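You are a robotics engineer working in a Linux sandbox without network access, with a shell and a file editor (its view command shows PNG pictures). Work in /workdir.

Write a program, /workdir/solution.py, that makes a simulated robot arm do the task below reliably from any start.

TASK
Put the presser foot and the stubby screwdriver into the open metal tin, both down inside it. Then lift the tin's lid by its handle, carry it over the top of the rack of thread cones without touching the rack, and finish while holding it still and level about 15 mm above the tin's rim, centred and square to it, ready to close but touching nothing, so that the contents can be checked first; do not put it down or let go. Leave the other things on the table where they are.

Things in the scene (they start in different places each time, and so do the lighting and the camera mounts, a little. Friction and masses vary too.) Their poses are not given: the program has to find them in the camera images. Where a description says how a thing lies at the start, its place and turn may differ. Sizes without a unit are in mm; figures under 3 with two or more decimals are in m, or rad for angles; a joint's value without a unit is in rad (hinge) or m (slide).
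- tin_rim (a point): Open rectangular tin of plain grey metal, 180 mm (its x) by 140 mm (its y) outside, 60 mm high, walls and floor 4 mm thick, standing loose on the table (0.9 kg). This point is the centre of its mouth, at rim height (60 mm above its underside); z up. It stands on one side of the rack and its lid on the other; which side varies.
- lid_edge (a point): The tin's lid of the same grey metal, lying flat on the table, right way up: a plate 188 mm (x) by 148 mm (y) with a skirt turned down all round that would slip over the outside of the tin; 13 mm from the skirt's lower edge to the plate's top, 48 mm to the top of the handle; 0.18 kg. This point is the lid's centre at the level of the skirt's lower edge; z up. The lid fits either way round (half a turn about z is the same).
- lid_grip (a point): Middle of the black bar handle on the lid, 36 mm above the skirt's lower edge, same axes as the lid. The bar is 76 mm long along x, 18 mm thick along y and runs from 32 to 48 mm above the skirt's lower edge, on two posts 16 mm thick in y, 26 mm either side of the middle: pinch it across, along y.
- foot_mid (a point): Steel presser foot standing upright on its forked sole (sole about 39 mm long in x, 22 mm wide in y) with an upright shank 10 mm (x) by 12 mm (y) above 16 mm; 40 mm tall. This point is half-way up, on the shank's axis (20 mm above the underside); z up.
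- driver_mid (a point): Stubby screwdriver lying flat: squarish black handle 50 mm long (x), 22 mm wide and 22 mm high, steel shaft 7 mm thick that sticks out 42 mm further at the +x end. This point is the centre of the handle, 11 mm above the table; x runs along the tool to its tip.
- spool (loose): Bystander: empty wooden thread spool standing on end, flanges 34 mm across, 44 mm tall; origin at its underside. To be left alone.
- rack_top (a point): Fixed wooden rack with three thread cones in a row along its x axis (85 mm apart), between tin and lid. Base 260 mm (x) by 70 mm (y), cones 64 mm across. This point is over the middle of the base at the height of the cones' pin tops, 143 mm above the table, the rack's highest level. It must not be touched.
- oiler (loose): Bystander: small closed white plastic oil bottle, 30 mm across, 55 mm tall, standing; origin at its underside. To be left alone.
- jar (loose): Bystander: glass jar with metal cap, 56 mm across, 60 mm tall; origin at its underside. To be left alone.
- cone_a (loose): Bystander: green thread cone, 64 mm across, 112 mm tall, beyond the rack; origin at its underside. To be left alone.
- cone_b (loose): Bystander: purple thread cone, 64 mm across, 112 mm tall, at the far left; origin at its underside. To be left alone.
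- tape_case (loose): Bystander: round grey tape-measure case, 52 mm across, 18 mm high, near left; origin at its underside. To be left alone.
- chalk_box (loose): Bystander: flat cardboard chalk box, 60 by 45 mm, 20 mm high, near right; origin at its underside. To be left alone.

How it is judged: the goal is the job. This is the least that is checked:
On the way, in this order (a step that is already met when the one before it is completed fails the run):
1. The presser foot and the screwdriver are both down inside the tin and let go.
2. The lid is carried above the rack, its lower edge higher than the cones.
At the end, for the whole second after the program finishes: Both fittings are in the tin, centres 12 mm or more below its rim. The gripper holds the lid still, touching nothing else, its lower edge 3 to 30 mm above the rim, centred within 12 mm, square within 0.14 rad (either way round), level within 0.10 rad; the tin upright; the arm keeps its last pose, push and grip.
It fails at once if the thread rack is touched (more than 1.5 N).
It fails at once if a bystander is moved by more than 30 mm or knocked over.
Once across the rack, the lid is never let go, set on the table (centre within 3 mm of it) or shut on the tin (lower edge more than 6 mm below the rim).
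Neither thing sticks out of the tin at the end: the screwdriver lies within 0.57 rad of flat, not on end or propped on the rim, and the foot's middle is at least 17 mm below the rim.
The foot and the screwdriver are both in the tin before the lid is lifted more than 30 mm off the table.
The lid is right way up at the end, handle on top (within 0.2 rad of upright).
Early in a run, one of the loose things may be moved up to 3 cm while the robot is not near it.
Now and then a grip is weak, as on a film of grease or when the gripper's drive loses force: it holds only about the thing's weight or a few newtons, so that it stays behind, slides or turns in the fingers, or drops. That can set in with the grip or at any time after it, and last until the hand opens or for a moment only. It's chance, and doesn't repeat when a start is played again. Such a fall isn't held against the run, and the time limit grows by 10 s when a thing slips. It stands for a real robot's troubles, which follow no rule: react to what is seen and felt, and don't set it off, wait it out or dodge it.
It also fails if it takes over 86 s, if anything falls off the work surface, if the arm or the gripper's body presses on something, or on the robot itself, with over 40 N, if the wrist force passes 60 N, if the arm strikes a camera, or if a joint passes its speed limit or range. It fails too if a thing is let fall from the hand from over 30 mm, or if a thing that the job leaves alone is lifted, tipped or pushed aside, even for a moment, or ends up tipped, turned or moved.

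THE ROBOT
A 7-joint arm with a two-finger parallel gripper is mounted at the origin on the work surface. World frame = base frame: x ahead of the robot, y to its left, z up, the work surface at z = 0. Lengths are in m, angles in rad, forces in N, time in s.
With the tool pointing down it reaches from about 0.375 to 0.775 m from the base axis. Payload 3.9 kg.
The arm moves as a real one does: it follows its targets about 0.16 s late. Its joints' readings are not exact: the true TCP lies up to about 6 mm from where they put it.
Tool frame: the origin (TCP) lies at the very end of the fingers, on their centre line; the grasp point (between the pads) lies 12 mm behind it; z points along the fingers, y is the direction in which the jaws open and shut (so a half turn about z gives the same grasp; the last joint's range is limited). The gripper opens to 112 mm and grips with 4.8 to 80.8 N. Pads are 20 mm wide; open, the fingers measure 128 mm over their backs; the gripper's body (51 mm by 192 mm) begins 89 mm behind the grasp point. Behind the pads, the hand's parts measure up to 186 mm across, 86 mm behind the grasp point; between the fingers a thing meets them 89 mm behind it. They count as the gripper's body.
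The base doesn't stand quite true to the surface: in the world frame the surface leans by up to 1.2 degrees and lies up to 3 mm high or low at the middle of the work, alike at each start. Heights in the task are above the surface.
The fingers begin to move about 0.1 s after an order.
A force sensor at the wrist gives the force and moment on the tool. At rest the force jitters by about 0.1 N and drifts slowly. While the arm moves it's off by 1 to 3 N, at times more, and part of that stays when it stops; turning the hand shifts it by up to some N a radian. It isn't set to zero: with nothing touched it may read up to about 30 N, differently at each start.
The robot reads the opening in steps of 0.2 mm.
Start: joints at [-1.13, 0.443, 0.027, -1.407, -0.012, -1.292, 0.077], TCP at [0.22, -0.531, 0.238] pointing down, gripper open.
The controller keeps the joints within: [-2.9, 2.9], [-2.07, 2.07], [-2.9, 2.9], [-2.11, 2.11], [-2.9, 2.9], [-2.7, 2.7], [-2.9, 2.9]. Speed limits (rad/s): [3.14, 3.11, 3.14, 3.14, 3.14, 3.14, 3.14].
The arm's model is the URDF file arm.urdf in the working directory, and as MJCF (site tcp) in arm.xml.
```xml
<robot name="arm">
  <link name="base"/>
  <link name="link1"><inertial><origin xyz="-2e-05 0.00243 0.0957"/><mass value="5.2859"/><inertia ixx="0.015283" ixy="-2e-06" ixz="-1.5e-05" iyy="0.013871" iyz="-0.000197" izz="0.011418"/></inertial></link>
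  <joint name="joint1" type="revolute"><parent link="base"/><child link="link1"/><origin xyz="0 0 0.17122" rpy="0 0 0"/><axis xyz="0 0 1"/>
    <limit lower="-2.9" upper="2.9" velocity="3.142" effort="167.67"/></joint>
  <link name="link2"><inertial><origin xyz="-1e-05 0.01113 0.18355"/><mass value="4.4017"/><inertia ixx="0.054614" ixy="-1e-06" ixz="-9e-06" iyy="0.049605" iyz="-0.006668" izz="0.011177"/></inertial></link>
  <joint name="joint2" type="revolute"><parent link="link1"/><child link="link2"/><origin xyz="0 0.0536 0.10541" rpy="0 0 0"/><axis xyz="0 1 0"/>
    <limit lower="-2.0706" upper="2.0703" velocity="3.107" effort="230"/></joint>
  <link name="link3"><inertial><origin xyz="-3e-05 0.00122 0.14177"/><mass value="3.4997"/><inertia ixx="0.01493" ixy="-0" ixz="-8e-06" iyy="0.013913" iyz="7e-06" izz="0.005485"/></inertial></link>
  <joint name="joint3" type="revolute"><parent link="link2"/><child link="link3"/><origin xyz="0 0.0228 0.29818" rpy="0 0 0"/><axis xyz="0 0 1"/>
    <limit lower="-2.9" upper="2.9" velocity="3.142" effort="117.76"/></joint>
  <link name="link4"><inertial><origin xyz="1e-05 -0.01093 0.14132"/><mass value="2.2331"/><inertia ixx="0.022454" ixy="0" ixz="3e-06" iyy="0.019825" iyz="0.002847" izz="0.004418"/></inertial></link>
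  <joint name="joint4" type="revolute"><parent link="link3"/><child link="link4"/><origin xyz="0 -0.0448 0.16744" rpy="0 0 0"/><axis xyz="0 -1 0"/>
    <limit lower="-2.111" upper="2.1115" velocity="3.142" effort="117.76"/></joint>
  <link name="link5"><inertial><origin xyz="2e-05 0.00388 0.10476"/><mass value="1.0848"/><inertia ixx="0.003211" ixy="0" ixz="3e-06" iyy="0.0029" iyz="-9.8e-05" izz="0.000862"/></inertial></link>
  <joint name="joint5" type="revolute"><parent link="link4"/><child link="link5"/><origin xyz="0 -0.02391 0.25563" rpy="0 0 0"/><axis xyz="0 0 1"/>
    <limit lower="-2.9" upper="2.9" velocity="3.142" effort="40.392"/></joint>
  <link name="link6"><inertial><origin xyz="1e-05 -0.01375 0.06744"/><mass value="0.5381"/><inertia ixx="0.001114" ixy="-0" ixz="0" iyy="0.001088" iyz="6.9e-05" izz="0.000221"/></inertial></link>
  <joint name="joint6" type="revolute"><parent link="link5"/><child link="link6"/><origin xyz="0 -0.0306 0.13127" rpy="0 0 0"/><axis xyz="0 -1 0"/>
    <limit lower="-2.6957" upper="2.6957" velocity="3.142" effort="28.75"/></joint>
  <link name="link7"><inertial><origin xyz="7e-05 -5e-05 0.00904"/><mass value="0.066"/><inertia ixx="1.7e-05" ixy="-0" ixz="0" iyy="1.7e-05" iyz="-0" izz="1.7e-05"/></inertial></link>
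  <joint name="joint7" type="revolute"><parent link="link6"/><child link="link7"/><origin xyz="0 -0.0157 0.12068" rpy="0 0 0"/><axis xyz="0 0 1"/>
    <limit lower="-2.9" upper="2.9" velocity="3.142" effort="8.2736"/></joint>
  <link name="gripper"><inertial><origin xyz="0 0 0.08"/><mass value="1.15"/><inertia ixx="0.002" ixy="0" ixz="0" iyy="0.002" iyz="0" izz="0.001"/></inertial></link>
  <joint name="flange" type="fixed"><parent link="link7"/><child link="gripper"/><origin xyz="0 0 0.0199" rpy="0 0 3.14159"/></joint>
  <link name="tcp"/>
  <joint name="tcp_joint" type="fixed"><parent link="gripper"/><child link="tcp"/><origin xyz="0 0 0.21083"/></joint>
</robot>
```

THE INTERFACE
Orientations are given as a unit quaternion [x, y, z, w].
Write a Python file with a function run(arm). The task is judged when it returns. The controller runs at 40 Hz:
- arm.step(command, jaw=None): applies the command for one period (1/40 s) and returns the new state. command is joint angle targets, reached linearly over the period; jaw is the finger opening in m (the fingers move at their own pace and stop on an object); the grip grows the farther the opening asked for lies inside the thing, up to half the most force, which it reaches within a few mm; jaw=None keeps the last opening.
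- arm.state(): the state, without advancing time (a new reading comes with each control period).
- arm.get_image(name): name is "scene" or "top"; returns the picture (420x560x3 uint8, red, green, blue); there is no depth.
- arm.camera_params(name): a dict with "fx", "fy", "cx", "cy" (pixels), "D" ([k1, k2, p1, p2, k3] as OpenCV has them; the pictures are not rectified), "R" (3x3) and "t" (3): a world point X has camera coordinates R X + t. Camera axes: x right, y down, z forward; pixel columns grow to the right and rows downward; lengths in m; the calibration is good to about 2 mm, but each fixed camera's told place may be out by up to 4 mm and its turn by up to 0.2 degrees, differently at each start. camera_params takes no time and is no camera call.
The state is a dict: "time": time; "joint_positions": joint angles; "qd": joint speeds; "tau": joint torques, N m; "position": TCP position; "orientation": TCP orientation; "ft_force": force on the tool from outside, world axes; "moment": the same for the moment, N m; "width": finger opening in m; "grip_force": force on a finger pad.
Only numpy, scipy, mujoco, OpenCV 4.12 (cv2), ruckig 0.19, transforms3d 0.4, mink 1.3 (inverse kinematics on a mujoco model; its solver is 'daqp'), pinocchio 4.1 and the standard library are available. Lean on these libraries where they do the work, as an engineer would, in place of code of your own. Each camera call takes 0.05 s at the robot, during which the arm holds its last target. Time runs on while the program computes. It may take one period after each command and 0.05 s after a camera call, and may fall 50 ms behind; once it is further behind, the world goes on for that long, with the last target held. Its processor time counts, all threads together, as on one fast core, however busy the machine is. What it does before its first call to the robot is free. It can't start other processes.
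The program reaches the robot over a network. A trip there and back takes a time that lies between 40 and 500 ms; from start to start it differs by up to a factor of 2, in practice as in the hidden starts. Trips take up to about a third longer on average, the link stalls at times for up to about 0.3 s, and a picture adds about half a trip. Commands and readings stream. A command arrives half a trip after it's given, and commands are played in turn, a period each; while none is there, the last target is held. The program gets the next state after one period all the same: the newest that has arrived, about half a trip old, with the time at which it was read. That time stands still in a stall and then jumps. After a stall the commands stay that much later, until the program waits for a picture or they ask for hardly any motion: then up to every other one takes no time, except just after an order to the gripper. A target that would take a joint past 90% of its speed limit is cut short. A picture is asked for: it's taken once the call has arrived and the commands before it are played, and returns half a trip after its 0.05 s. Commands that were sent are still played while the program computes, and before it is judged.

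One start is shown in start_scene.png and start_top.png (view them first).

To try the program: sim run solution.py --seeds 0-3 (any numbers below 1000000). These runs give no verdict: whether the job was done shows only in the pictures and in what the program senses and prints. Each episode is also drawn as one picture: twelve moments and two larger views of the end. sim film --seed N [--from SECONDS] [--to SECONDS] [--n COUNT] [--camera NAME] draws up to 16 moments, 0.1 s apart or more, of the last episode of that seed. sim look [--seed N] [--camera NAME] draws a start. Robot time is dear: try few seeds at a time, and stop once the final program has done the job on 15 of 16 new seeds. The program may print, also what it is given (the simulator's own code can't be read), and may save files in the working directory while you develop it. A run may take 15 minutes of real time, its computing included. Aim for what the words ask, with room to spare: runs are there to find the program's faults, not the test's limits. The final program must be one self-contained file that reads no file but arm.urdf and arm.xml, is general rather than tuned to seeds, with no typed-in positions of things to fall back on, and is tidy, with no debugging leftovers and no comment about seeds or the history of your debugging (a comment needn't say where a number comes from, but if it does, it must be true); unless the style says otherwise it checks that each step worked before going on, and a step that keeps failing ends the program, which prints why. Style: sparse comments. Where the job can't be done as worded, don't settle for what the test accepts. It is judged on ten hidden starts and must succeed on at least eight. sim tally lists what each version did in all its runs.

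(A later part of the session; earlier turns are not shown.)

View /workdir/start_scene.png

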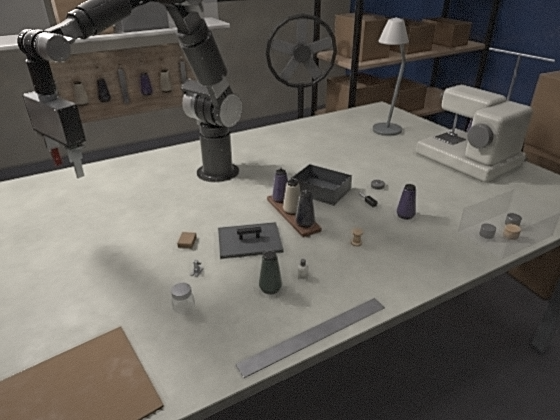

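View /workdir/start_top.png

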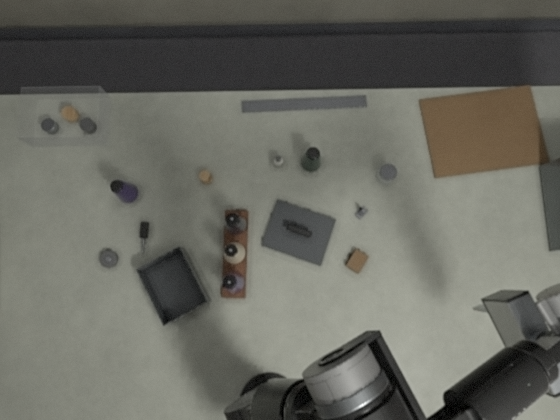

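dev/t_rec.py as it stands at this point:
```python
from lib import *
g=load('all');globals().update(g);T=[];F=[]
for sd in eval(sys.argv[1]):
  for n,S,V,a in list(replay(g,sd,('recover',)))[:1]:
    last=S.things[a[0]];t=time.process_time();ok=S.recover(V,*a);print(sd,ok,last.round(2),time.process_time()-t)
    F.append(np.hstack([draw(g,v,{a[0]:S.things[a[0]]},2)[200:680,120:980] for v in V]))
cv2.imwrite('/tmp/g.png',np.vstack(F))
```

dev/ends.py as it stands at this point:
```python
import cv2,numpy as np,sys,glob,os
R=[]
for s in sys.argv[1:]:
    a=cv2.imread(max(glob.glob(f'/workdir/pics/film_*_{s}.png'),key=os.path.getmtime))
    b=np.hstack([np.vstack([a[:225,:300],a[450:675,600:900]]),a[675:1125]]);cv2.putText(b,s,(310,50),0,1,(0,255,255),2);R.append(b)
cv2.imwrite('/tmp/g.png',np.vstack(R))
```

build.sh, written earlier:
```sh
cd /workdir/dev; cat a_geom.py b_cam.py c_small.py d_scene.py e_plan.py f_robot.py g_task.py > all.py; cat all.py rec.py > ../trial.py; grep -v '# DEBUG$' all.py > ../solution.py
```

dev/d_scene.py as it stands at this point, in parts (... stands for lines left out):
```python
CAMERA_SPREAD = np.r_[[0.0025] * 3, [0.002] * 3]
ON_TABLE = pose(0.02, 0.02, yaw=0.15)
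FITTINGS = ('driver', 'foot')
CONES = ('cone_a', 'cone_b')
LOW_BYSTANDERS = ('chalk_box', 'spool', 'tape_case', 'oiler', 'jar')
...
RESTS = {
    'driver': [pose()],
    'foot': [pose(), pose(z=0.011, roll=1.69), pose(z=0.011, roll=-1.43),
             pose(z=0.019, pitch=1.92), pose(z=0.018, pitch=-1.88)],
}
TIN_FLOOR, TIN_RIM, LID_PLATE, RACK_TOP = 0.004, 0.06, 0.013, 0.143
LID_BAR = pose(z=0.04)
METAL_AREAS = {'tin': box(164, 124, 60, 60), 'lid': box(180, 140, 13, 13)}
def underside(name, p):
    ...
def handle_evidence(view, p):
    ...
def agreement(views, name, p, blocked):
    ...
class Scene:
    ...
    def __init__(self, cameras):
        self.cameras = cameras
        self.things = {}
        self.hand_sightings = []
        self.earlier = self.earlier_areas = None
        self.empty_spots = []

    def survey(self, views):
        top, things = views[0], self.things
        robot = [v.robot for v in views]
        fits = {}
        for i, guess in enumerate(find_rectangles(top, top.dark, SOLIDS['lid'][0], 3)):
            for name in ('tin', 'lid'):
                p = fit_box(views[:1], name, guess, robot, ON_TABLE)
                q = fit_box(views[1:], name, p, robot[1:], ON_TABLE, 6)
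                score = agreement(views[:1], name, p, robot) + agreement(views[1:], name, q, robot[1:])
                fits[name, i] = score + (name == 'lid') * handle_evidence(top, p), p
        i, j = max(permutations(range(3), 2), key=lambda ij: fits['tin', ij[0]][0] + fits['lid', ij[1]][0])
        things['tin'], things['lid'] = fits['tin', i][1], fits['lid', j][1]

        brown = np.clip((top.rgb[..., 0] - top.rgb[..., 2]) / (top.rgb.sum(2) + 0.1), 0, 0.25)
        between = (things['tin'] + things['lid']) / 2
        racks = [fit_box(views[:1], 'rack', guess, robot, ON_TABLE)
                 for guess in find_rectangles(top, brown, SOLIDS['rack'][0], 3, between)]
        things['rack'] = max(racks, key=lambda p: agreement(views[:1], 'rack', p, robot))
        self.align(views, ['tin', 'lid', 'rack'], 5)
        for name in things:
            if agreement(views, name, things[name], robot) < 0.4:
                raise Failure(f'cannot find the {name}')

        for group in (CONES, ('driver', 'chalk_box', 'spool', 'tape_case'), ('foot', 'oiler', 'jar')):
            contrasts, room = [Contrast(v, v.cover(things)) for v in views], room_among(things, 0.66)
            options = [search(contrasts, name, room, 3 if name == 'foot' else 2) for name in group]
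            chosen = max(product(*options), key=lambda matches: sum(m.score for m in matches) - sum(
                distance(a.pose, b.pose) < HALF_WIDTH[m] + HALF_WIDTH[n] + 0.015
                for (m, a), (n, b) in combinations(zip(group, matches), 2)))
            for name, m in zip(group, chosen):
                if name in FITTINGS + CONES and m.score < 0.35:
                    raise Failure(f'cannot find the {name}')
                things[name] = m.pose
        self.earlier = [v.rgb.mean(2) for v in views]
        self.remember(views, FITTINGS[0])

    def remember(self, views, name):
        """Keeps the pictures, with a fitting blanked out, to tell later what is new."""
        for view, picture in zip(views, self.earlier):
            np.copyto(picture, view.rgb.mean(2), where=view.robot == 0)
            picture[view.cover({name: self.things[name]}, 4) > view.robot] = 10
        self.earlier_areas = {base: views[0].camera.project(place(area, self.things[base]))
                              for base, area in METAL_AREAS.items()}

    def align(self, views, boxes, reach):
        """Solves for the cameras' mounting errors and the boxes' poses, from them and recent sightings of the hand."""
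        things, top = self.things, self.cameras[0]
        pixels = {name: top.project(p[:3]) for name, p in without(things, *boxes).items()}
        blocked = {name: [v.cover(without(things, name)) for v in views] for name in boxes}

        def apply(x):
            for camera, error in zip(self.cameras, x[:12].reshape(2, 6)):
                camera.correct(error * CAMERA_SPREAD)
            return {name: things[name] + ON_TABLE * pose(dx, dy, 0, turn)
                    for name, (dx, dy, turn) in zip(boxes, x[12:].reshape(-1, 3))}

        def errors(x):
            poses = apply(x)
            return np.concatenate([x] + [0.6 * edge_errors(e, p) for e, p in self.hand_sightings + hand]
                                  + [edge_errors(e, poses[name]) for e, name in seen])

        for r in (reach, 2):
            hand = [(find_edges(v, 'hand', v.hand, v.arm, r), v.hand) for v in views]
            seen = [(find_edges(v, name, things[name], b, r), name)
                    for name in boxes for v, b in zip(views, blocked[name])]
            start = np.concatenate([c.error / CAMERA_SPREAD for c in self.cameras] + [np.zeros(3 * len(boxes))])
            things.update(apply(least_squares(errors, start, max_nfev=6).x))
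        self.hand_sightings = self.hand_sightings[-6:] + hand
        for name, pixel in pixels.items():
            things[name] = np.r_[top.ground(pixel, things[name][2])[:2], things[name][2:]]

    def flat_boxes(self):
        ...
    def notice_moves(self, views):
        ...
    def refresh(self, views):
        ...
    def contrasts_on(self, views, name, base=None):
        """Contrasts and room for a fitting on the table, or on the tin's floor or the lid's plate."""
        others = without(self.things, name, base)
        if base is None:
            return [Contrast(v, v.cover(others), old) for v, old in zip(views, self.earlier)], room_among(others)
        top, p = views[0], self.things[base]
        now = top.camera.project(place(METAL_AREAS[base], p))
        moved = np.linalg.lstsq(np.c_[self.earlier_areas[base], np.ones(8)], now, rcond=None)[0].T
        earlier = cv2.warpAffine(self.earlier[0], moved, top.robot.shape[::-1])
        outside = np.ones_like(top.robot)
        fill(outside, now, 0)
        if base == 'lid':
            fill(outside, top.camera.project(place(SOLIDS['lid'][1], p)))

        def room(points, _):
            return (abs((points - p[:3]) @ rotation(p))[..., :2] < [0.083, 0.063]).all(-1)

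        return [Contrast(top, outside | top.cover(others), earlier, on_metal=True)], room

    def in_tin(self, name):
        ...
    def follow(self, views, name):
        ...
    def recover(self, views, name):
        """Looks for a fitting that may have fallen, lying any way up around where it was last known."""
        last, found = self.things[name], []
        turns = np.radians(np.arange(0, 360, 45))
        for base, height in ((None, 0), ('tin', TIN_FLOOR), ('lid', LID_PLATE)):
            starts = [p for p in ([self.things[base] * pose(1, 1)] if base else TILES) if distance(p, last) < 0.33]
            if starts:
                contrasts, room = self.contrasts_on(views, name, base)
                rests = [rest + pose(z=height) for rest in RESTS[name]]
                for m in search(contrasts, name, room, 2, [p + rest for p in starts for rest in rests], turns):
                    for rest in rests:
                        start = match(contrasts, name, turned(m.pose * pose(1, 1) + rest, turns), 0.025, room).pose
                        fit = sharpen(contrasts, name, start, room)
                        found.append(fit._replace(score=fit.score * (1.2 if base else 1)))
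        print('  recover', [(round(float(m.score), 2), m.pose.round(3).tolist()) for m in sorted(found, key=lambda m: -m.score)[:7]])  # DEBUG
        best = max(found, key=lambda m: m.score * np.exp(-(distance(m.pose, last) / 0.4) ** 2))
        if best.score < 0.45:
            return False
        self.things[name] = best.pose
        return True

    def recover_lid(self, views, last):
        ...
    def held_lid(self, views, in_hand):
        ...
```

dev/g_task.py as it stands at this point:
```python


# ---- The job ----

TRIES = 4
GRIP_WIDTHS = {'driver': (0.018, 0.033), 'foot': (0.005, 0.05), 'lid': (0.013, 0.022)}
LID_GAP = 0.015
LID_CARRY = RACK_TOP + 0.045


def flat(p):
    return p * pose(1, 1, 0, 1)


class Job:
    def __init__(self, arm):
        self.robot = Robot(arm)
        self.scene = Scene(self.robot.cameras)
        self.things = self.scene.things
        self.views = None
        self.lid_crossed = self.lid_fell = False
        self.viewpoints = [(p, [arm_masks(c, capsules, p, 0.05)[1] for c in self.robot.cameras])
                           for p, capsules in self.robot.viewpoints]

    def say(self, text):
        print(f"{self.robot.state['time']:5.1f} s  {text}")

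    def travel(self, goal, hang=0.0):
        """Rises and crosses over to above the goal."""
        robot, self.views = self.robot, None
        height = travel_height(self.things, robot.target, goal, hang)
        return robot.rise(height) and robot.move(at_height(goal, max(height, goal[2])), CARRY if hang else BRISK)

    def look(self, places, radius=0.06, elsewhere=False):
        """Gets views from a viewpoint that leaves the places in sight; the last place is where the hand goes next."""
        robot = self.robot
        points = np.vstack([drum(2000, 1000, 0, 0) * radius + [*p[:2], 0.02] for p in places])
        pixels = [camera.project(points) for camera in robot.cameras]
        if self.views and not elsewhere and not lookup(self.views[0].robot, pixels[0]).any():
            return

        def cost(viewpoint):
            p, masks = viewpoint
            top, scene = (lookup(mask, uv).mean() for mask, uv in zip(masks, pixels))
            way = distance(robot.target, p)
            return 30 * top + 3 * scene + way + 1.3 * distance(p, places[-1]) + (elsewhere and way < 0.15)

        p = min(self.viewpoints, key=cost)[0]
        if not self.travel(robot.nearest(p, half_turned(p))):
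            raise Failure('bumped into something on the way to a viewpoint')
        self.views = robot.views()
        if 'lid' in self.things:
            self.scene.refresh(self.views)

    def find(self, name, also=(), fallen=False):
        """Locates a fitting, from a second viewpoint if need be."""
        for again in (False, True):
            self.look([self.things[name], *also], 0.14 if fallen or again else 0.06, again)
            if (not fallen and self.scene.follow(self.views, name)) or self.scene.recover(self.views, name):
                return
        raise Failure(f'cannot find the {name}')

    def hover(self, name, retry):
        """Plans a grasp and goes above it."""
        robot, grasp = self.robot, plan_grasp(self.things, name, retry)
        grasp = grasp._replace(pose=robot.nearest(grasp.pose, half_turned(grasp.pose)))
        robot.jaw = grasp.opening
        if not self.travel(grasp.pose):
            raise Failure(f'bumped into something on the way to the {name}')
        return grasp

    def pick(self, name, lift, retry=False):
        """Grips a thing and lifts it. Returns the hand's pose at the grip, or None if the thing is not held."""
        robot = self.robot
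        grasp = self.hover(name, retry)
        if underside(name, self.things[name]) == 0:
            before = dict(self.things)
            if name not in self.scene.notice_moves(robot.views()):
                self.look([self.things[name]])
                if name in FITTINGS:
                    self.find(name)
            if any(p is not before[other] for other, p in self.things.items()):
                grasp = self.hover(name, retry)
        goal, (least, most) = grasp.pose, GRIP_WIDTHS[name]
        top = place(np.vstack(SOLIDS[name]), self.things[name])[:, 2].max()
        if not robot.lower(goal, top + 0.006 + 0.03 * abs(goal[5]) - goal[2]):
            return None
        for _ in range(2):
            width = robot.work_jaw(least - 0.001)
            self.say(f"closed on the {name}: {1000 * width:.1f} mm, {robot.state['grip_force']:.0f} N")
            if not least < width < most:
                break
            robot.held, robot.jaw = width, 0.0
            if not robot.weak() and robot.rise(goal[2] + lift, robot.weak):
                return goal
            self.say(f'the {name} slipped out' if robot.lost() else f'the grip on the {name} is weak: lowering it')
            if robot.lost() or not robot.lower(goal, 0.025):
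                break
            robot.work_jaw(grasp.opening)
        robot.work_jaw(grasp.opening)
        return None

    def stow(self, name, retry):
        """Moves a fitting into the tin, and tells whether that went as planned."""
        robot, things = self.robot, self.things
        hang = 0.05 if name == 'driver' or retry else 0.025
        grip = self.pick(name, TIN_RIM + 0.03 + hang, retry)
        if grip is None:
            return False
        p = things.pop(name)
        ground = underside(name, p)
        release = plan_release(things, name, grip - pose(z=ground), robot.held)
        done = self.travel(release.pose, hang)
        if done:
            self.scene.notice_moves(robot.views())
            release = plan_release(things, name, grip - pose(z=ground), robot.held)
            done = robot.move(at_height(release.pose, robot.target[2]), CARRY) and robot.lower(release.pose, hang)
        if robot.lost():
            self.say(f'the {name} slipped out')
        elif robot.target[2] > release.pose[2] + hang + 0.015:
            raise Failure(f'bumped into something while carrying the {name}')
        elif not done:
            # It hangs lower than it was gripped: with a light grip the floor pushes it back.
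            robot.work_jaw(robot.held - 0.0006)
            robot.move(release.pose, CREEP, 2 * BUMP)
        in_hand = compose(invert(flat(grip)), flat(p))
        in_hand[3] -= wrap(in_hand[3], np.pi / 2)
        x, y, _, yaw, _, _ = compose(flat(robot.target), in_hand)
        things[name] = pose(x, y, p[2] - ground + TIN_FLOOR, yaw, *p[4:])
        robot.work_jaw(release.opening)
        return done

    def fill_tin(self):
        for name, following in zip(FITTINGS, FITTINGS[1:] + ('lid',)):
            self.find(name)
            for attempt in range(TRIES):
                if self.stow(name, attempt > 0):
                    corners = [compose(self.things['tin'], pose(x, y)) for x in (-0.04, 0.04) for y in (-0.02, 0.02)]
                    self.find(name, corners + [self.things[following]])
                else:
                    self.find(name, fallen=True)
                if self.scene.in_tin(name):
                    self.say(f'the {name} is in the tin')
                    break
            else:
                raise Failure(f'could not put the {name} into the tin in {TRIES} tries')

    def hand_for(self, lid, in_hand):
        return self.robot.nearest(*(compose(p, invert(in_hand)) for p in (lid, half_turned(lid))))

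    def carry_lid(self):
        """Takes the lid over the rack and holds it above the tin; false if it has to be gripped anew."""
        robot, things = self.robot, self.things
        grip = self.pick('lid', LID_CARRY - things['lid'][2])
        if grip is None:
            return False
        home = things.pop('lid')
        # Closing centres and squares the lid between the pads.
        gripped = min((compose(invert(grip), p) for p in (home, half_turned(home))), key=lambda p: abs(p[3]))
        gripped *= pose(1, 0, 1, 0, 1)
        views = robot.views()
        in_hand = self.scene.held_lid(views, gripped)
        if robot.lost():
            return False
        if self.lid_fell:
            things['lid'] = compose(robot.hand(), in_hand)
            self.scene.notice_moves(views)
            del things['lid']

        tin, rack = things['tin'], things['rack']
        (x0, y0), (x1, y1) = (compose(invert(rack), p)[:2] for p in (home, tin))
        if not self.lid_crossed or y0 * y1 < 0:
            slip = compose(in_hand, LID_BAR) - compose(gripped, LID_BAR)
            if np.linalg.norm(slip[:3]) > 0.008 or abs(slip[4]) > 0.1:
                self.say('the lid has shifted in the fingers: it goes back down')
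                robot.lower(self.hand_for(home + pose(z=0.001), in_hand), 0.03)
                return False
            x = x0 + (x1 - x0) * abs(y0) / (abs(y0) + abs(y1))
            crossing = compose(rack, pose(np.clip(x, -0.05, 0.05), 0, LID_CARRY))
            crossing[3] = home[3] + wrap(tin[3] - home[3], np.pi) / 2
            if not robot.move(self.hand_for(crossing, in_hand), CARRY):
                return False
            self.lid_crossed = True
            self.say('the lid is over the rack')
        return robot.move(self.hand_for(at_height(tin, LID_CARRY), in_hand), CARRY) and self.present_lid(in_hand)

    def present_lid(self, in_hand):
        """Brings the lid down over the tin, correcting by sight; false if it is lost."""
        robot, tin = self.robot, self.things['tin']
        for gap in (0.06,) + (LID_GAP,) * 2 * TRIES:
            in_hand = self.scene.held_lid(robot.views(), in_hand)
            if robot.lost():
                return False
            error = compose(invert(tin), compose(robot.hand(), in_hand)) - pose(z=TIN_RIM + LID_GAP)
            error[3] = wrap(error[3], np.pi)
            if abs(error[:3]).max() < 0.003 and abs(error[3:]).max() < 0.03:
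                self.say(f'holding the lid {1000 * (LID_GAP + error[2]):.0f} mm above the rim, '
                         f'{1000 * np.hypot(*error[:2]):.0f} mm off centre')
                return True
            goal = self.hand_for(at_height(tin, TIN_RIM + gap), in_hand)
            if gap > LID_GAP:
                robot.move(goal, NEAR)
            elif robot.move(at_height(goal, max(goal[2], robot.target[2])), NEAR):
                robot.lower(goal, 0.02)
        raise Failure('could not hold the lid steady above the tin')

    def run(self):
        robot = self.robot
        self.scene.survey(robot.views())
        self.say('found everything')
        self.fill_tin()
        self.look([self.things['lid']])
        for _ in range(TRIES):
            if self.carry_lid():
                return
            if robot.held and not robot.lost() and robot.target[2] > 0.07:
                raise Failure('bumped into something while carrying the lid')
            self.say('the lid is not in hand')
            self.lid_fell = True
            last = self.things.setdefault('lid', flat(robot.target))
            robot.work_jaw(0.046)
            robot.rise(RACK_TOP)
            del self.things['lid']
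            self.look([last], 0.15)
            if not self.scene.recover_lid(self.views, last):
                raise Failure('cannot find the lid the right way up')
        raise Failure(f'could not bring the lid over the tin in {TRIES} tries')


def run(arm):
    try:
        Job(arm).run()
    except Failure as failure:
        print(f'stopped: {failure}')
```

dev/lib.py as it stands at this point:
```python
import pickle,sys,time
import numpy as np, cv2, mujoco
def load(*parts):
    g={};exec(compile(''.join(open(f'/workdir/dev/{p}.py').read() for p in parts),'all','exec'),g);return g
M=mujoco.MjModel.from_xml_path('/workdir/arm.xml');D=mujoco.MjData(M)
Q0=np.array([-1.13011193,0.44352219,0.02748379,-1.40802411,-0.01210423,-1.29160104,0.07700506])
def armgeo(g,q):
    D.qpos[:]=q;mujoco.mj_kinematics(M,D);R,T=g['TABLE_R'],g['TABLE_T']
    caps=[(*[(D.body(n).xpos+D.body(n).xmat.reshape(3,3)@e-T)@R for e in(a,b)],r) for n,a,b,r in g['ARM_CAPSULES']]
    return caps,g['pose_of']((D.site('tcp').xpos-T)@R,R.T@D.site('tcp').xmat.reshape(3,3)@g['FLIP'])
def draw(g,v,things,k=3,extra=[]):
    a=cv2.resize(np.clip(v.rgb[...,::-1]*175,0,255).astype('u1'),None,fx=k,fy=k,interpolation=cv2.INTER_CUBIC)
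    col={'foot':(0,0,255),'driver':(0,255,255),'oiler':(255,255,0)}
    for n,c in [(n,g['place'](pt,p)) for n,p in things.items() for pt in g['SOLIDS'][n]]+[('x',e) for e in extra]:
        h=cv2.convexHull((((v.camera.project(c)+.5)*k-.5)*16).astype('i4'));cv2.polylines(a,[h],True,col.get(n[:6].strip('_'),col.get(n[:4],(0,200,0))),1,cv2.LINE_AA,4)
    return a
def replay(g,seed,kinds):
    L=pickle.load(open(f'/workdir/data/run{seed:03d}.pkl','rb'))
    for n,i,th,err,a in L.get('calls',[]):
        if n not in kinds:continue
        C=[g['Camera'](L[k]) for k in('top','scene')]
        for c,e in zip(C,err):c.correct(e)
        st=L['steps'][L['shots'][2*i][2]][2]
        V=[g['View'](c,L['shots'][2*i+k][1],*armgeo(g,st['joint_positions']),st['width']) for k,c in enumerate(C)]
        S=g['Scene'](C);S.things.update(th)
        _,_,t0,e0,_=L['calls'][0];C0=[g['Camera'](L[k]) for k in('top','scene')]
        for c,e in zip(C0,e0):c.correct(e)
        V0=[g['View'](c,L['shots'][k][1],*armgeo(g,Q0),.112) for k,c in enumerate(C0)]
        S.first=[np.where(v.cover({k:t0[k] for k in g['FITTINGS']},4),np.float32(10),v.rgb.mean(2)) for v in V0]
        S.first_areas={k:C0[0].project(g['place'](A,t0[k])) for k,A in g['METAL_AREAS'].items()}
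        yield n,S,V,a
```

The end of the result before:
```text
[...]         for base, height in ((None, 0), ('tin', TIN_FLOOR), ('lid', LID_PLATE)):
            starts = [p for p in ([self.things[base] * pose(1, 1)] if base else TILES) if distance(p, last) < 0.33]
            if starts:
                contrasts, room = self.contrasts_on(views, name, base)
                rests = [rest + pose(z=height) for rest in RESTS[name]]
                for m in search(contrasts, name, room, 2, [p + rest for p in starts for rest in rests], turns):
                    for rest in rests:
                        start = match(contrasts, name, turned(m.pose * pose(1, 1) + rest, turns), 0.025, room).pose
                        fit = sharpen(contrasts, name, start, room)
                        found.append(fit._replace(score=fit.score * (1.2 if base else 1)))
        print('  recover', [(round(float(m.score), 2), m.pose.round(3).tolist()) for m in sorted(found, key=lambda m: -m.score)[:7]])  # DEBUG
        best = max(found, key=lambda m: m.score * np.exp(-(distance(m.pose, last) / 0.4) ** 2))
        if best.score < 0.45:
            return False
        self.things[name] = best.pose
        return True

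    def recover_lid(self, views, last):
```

```bash
cd /workdir/dev; python - <<'E'
def sub(f,a,b):
    s=open(f).read(); assert a in s,(f,a); open(f,'w').write(s.replace(a,b))
f='d_scene.py'
sub(f,"        self.earlier = self.earlier_areas = None\n","        self.earlier = {}\n")
s=open(f).read()
a=s.index("        self.earlier = [v.rgb.mean(2) for v in views]");b=s.index("    def align(")
s=s[:a]+'''        for name in FITTINGS:
            self.remember(views, name)

    def remember(self, views, name):
        """Keeps the pictures with a fitting blanked out, to tell later where it has newly appeared."""
        pictures = [v.rgb.mean(2) for v in views]
        if name in self.earlier:
            pictures = [np.where(v.robot, old, new) for v, old, new in zip(views, self.earlier[name][0], pictures)]
        for v, picture in zip(views, pictures):
            picture[v.cover({name: self.things[name]}, 4) > v.robot] = 10
        self.earlier[name] = pictures, {base: self.metal_area(base) for base in METAL_AREAS}

    def metal_area(self, base):
        return self.cameras[0].project(place(METAL_AREAS[base], self.things[base]))

'''+s[b:]
open(f,'w').write(s)
sub(f,"        others = without(self.things, name, base)\n","        others, (pictures, areas) = without(self.things, name, base), self.earlier[name]\n")
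sub(f,"zip(views, self.earlier)]","zip(views, pictures)]")
sub(f,"""        top, p = views[0], self.things[base]
        now = top.camera.project(place(METAL_AREAS[base], p))
""","""        top, p, now = views[0], self.things[base], self.metal_area(base)
""")
sub(f,"self.earlier_areas[base]","areas[base]")
sub(f,"cv2.warpAffine(self.earlier[0],","cv2.warpAffine(pictures[0],")
sub(f,"""        best = max(found, key=lambda m: m.score * np.exp(-(distance(m.pose, last) / 0.4) ** 2))
        if best.score < 0.45:
            return False
        self.things[name] = best.pose
        return True
""","""        found = [m for m in found if m.score > 0.45 and all(distance(m.pose, p) > 0.015 for p in self.empty_spots)]
        if found:
            self.things[name] = max(found, key=lambda m: m.score * np.exp(-(distance(m.pose, last) / 0.4) ** 2)).pose
        return bool(found)
""")
f='g_task.py'
sub(f,"""            if (not fallen and self.scene.follow(self.views, name)) or self.scene.recover(self.views, name):
                return
""","""            if not fallen and self.scene.follow(self.views, name):
                return
            if (fallen or again) and self.scene.recover(self.views, name):
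                return
""")
sub(f,"""            if not least < width < most:
                break
""","""            if width <= least:
                self.scene.empty_spots.append(goal)
            if not least < width < most:
                break
""")
sub(f,"""            self.find(name)
            for attempt""","""            self.find(name)
            self.scene.remember(self.views, name)
            for attempt""")
s=open('lib.py').read();s=s[:s.index('def replay')]+'''def replay(g,seed,kinds):
    L=pickle.load(open(f'/workdir/data/run{seed:03d}.pkl','rb'))
    if not L.get('calls'):return
    def mk(i,th,err):
        C=[g['Camera'](L[k]) for k in('top','scene')]
        for c,e in zip(C,err):c.correct(e)
        st=L['steps'][L['shots'][2*i][2]][2]
        V=[g['View'](c,L['shots'][2*i+k][1],*armgeo(g,st['joint_positions']),st['width']) for k,c in enumerate(C)]
        S=g['Scene'](C);S.things.update(th);return S,V
    S0,V0=mk(0,*L['calls'][0][2:4]);done=set()
    for k in g['FITTINGS']:S0.remember(V0,k)
    for n,i,th,err,a in L['calls']:
        if n not in kinds and n!='follow':continue
        S,V=mk(i,th,err);S.earlier=S0.earlier
        if n in kinds:yield n,S,V,a
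        if n=='follow' and a[0] not in done:
            import io,contextlib
            with contextlib.redirect_stdout(io.StringIO()):S.follow(V,a[0])
            done.add(a[0]);S.remember(V,a[0])
'''
open('lib.py','w').write(s)
E
cat > t_metal.py <<'E'
from lib import *
g=load('all');globals().update(g)
for sd in eval(sys.argv[1]):
  for n,S,V,a in replay(g,sd,('follow','recover')):
    nm=a[0]
    if S.in_tin(nm):
        print(sd,end='');S.follow(V,nm)
        cs,room=S.contrasts_on(V,nm);print(sd,'     false on table',round(float(search(cs,nm,room,2,[t+r for t in TILES if distance(t,S.things[nm])<.33 for r in RESTS[nm]],np.radians(np.arange(0,360,45)))[0].score),2))
    else:
        if n=='follow':print(sd,end='');S.follow(V,nm)
        cs,room=S.contrasts_on(V,nm,'tin');print(sd,'     absent from tin',nm,round(float(search(cs,nm,room,2,[S.things['tin']*pose(1,1)+pose(z=.004)+r for r in RESTS[nm]],np.radians(np.arange(0,360,45)))[0].score),2))
E
sh build.sh; python t_metal.py "[14,21,22,23,24,31,8,12,33,20,119]" 2>&1 | cut -c1-48; python t_rec.py "[12,8,33,20,14,119]" | cut -c1-330
```

```text
14  follow driver inside=False 0.73 1.00 [-0.001
14      absent from tin driver 0.15
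14  follow driver inside=False 0.73 1.00 [ 0.001
14      absent from tin driver 0.24
14  follow driver inside=True 0.50 1.00 [-1.000e
14      false on table 0.2
14  follow foot inside=False 0.79 1.00 [0. 0. 0.
14      absent from tin foot 0.26
14      absent from tin foot 0.24
14  follow foot inside=True 0.47 0.99 [ 2.000e-0
14      false on table 0.3
21  follow driver inside=False 0.83 1.00 [-0.  0
21      absent from tin driver 0.09
21  follow driver inside=False 0.82 1.00 [-0.001
21      absent from tin driver 0.23
21  follow driver inside=True 0.47 1.00 [0.006 0
21      false on table 0.12
21  follow foot inside=False 0.87 1.00 [-0.001 -
21      absent from tin foot 0.38
21  follow foot inside=True 0.43 1.00 [3.000e-03
21      false on table 0.28
22  follow driver inside=False 0.79 1.00 [ 0. -0
22      absent from tin driver 0.13
22  follow driver inside=False 0.78 1.00 [ 0.   
22      absent from tin driver 0.14
22  follow driver inside=True 0.67 1.00 [0.001 0
22      false on table 0.27
22  follow foot inside=False 0.81 1.00 [ 0.001 -
22      absent from tin foot 0.37
22  follow foot inside=True 0.52 1.00 [ 0.     0
22      false on table 0.1
23  follow driver inside=False 0.86 1.00 [ 0.001
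23      absent from tin driver 0.0
23  follow driver inside=False 0.86 1.00 [-0.001
23      absent from tin driver 0.0
23  follow driver inside=True 0.69 0.99 [-3.000e
23      false on table 0.16
23  follow foot inside=False 0.78 1.00 [0. 0. 0.
23      absent from tin foot 0.4
23  follow foot inside=True 0.42 1.00 [ 2.000e-0
23      false on table 0.14
24  follow driver inside=False 0.67 1.00 [ 0.   
24      absent from tin driver 0.12
24  follow driver inside=True 0.64 1.00 [-0.002 
24      false on table 0.24
24  follow foot inside=False 0.76 1.00 [0.   0. 
24      absent from tin foot 0.15
24  follow foot inside=True 0.52 0.99 [-0.003  0
24      false on table 0.28
31  follow driver inside=False 0.59 0.99 [0.001 
31      absent from tin driver 0.23
31  follow driver inside=True 0.47 0.98 [-0.001 
31      false on table 0.22
31  follow foot inside=False 0.80 1.00 [-0.001  
31      absent from tin foot 0.54
31  follow foot inside=True 0.58 1.00 [-1.000e-0
31      false on table 0.23
8  follow foot inside=False 0.81 1.00 [0. 0. 0. 
8      absent from tin foot 0.31
8      absent from tin foot 0.24
8  follow foot inside=True 0.45 1.00 [-3.000e-03
8      false on table 0.38
12  follow foot inside=False 0.80 1.00 [0. 0. 0.
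12      absent from tin foot 0.25
12      absent from tin foot 0.1
12  follow foot inside=False 0.52 0.99 [1.000e-0
12      absent from tin foot 0.12
12      absent from tin foot 0.12
12  follow foot inside=False 0.58 0.99 [-0.001 -
12      absent from tin foot 0.1
12      absent from tin foot 0.1
33  follow foot inside=False 0.74 1.00 [ 0.    -
33      absent from tin foot 0.22
33  follow foot inside=True 0.19 1.00 [ 0.032 -0
33      false on table 0.52
33  follow foot inside=False 0.50 0.95 [-0.004  
33      absent from tin foot 0.28
33  follow foot inside=True 0.58 1.00 [ 0.006 -0
33      false on table 0.38
20  follow driver inside=False 0.84 1.00 [0.001 
20      absent from tin driver 0.37
20      absent from tin driver 0.54
20  follow driver inside=True 0.59 1.00 [-0.002 
20      false on table 0.33
119  follow driver inside=False 0.84 1.00 [0. 0.
119      absent from tin driver 0.32
119  follow driver inside=True 0.70 1.00 [ 0.001
119      false on table 0.37
119  follow foot inside=False 0.78 1.00 [-0.    
119      absent from tin foot 0.34
119  follow foot inside=True 0.48 1.00 [-0.004 -
119      false on table 0.33
119  follow foot inside=True 0.48 1.00 [-0.004 -
119      false on table 0.33
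  recover [(0.53, [0.559, 0.188, 0.0, 4.276, 0.0, 0.0]), (0.44, [0.551, 0.163, 0.011, 2.426, 0.0, 1.69]), (0.41, [0.574, 0.202, 0.011, 1.501, 0.0, -1.43]), (0.4, [0.571, 0.197, 0.019, 2.635, 1.92, 0.0]), (0.38, [0.577, 0.188, 0.018, 0.925, -1.88, 0.0]), (0.37, [0.491, 0.229, 0.011, 5.568, 0.0, 1.69]), (0.35, [0.492, 0.228, 0.011
12 True [0.64 0.12 0.   0.21 0.   0.  ] 2.67277195
  recover [(0.6, [0.58, -0.11, 0.011, 8.29, 0.0, 1.69]), (0.54, [0.59, -0.106, 0.0, 4.067, 0.0, 0.0]), (0.53, [0.583, -0.11, 0.011, 5.184, 0.0, -1.43]), (0.48, [0.589, -0.117, 0.019, 6.789, 1.92, 0.0]), (0.46, [0.594, -0.123, 0.018, 10.716, -1.88, 0.0]), (0.45, [0.494, 0.246, 0.019, 0.716, 1.92, 0.0]), (0.44, [0.525, 0.27, 0.011
8 True [ 0.5   0.02  0.   -0.92  0.    0.  ] 4.128317808
  recover [(0.52, [0.482, -0.305, 0.011, 6.44, 0.0, -1.43]), (0.52, [0.48, -0.304, 0.011, 3.211, 0.0, 1.69]), (0.51, [0.473, -0.29, 0.0, 4.206, 0.0, 0.0]), (0.48, [0.479, -0.298, 0.018, -0.07, -1.88, 0.0]), (0.47, [0.478, -0.299, 0.019, 3.211, 1.92, 0.0]), (0.4, [0.472, -0.162, 0.011, 3.211, 0.0, -1.43]), (0.34, [0.478, -0.166, 
33 True [ 0.37 -0.24  0.   -3.12  0.    0.  ] 3.0035308759999992
  recover [(0.84, [0.531, 0.341, 0.0, 3.351, 0.0, 0.0]), (0.64, [0.378, 0.16, 0.004, 3.072, 0.0, 0.0]), (0.37, [0.333, 0.288, 0.0, 0.07, 0.0, 0.0])]
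20 True [ 0.41  0.29  0.   -2.43  0.    0.  ] 1.0077687599999994
  recover [(0.8, [0.608, -0.177, 0.0, 6.074, 0.0, 0.0]), (0.54, [0.613, -0.178, 0.018, 5.917, -1.88, 0.0]), (0.54, [0.61, -0.177, 0.019, 2.496, 1.92, 0.0]), (0.44, [0.613, -0.184, 0.011, 3.927, 0.0, 1.69]), (0.41, [0.59, -0.172, 0.011, 4.643, 0.0, -1.43]), (0.15, [0.467, 0.075, 0.011, 2.059, 0.0, 1.69]), (0.14, [0.475, 0.052, 0.
14 True [ 0.61 -0.18  0.   -0.21  0.    0.  ] 3.2651234439999985
  recover [(0.58, [0.442, 0.322, 0.022, 0.925, -1.88, 0.0]), (0.57, [0.435, 0.308, 0.004, 4.573, 0.0, 0.0]), (0.57, [0.441, 0.322, 0.023, 4.136, 1.92, 0.0]), (0.54, [0.418, 0.289, 0.015, 5.637, 0.0, -1.43]), (0.52, [0.442, 0.324, 0.015, 5.707, 0.0, 1.69]), (0.37, [0.577, 0.048, 0.011, 8.744, 0.0, 1.69]), (0.35, [0.579, 0.068, 0.
119 True [ 0.44  0.31  0.   -1.8   0.    0.  ] 2.700159366000001
```

```bash
cd /workdir/dev; sed -i 's/            if width <= least:/            if retry and width <= least:/' g_task.py; sh build.sh; cd ..; awk 'length>120' solution.py; grep -n -i "debug\|seed" solution.py; sed -n '/^def over_surface/,/def compare/p' solution.py; sim run solution.py --seeds 119-123 | grep -v drawn; sim tally | tail -1; python dev/ends.py 119 120 121 122 123
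```

View /tmp/g.png

```text
def over_surface(image, free, size):
    """A picture divided by the local median of its free pixels."""
    small, clear = (cv2.resize(a, None, fx=0.5, fy=0.5, interpolation=cv2.INTER_AREA) for a in (image, free))
    small, clear = np.minimum(np.atleast_3d(small), 1.5), (clear[..., None] > 0.9).astype(np.float32)
    spread = soften(np.dstack([small * clear, clear]), 7) + 1e-6
    filled = np.where(clear, small, spread[..., :-1] / spread[..., -1:])
    surface = cv2.medianBlur(np.clip(filled * 170 + 0.5, 8, 255).astype(np.uint8), size)
    return image / cv2.resize(surface.astype(np.float32) / 170, free.shape[::-1])


class Contrast:
    """How the pixels outside a mask stand out from the surface around them, soft shadows filtered out.

    Given an earlier picture, only what has also changed since then counts.
    """

    def __init__(self, view, mask, earlier=None, on_metal=False):
        self.camera, self.looks = view.camera, LOOKS_ON_METAL if on_metal else LOOKS
        free, size = (mask == 0).astype(np.float32), 11 if on_metal else 21
        red, green, blue = cv2.split(over_surface(view.rgb, free, size))
        grey = (red + green + blue) / 3
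        change = 1.0 if earlier is None else 1 - grey / (over_surface(earlier, free, size) + 1e-3)
        if on_metal:
            contrast, brown = np.clip(1 - grey, np.clip(change, -0.55, 0), np.clip(change, 0, 0.2)), 0 * grey
        else:
            contrast = np.minimum(np.maximum(1 - grey, np.minimum(1.4 * (grey - 1), 0.45)), 1.5 * abs(change))
            brown = (red - blue) / (grey + 0.2)
        share = 0.9 / (soften(free, 3) + 1e-3)
        self.layers = [(layer - share * soften(layer * free, 3)) * free for layer in (contrast, brown)]
        self.layers += [free, self.layers[0] ** 2 + self.layers[1] ** 2]

    def compare(self, name, p, offsets):
seed 119: ran (61.93 s, 3.28 s of it while the program computed)
  peaks (forces smoothed over 0.04 s; joint_speed as a share of its limit): {'wrist_N': 3.19, 'joint_speed': 0.62}
  printed:
      0.4 s  found everything
    the tin has moved by 23 mm
      9.6 s  closed on the driver: 21.9 mm, 40 N
     23.5 s  the driver is in the tin
     32.0 s  closed on the foot: 9.8 mm, 40 N
     43.6 s  the foot is in the tin
     50.0 s  closed on the lid: 17.6 mm, 40 N
     53.6 s  the lid is over the rack
     60.5 s  holding the lid 14 mm above the rim, 1 mm off centre
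seed 120: ran (60.35 s, 3.31 s of it while the program computed)
  peaks (forces smoothed over 0.04 s; joint_speed as a share of its limit): {'wrist_N': 3.55, 'joint_speed': 0.59}
  printed:
      0.3 s  found everything
    the driver has moved by 29 mm
     13.4 s  closed on the driver: 21.9 mm, 40 N
     24.9 s  the driver is in the tin
     31.6 s  closed on the foot: 9.8 mm, 40 N
     42.7 s  the foot is in the tin
     48.8 s  closed on the lid: 17.6 mm, 40 N
     52.3 s  the lid is over the rack
     59.0 s  holding the lid 14 mm above the rim, 0 mm off centre
seed 121: ran (59.82 s, 2.72 s of it while the program computed)
  peaks (forces smoothed over 0.04 s; joint_speed as a share of its limit): {'wrist_N': 3.05, 'joint_speed': 0.5}
  printed:
      0.3 s  found everything
    the driver has moved by 16 mm
     10.6 s  closed on the driver: 21.9 mm, 40 N
     24.1 s  the driver is in the tin
     30.6 s  closed on the foot: 9.8 mm, 40 N
     40.8 s  the foot is in the tin
     46.6 s  closed on the lid: 17.6 mm, 40 N
     50.8 s  the lid is over the rack
     58.5 s  holding the lid 15 mm above the rim, 0 mm off centre
seed 122: ran (60.91 s, 3.45 s of it while the program computed)
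  peaks (forces smoothed over 0.04 s; joint_speed as a share of its limit): {'wrist_N': 2.55, 'joint_speed': 0.62}
  printed:
      0.3 s  found everything
    the driver has moved by 23 mm
     12.9 s  closed on the driver: 21.9 mm, 40 N
     26.5 s  the driver is in the tin
     32.2 s  closed on the foot: 9.8 mm, 40 N
     43.1 s  the foot is in the tin
     49.5 s  closed on the lid: 17.6 mm, 40 N
     53.5 s  the lid is over the rack
     59.5 s  holding the lid 15 mm above the rim, 0 mm off centre
seed 123: ran (58.93 s, 2.59 s of it while the program computed)
  peaks (forces smoothed over 0.04 s; joint_speed as a share of its limit): {'wrist_N': 2.74, 'joint_speed': 0.63}
  printed:
      0.3 s  found everything
      8.4 s  closed on the driver: 21.9 mm, 40 N
      8.5 s  the grip on the driver is weak: lowering it
      9.9 s  closed on the driver: 21.9 mm, 40 N
    the lid has moved by 29 mm
     21.2 s  the driver is in the tin
     27.7 s  closed on the foot: 9.8 mm, 40 N
     40.1 s  the foot is in the tin
     46.2 s  closed on the lid: 17.6 mm, 40 N
     50.0 s  the lid is over the rack
     57.6 s  holding the lid 15 mm above the rim, 0 mm off centre
5 run
version 17, solution.py as it stands: 5 runs, on seeds 119-123; peak wrist force 4 N, highest fall 0 mm, largest shift of a thing to be left alone 0 mm
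```

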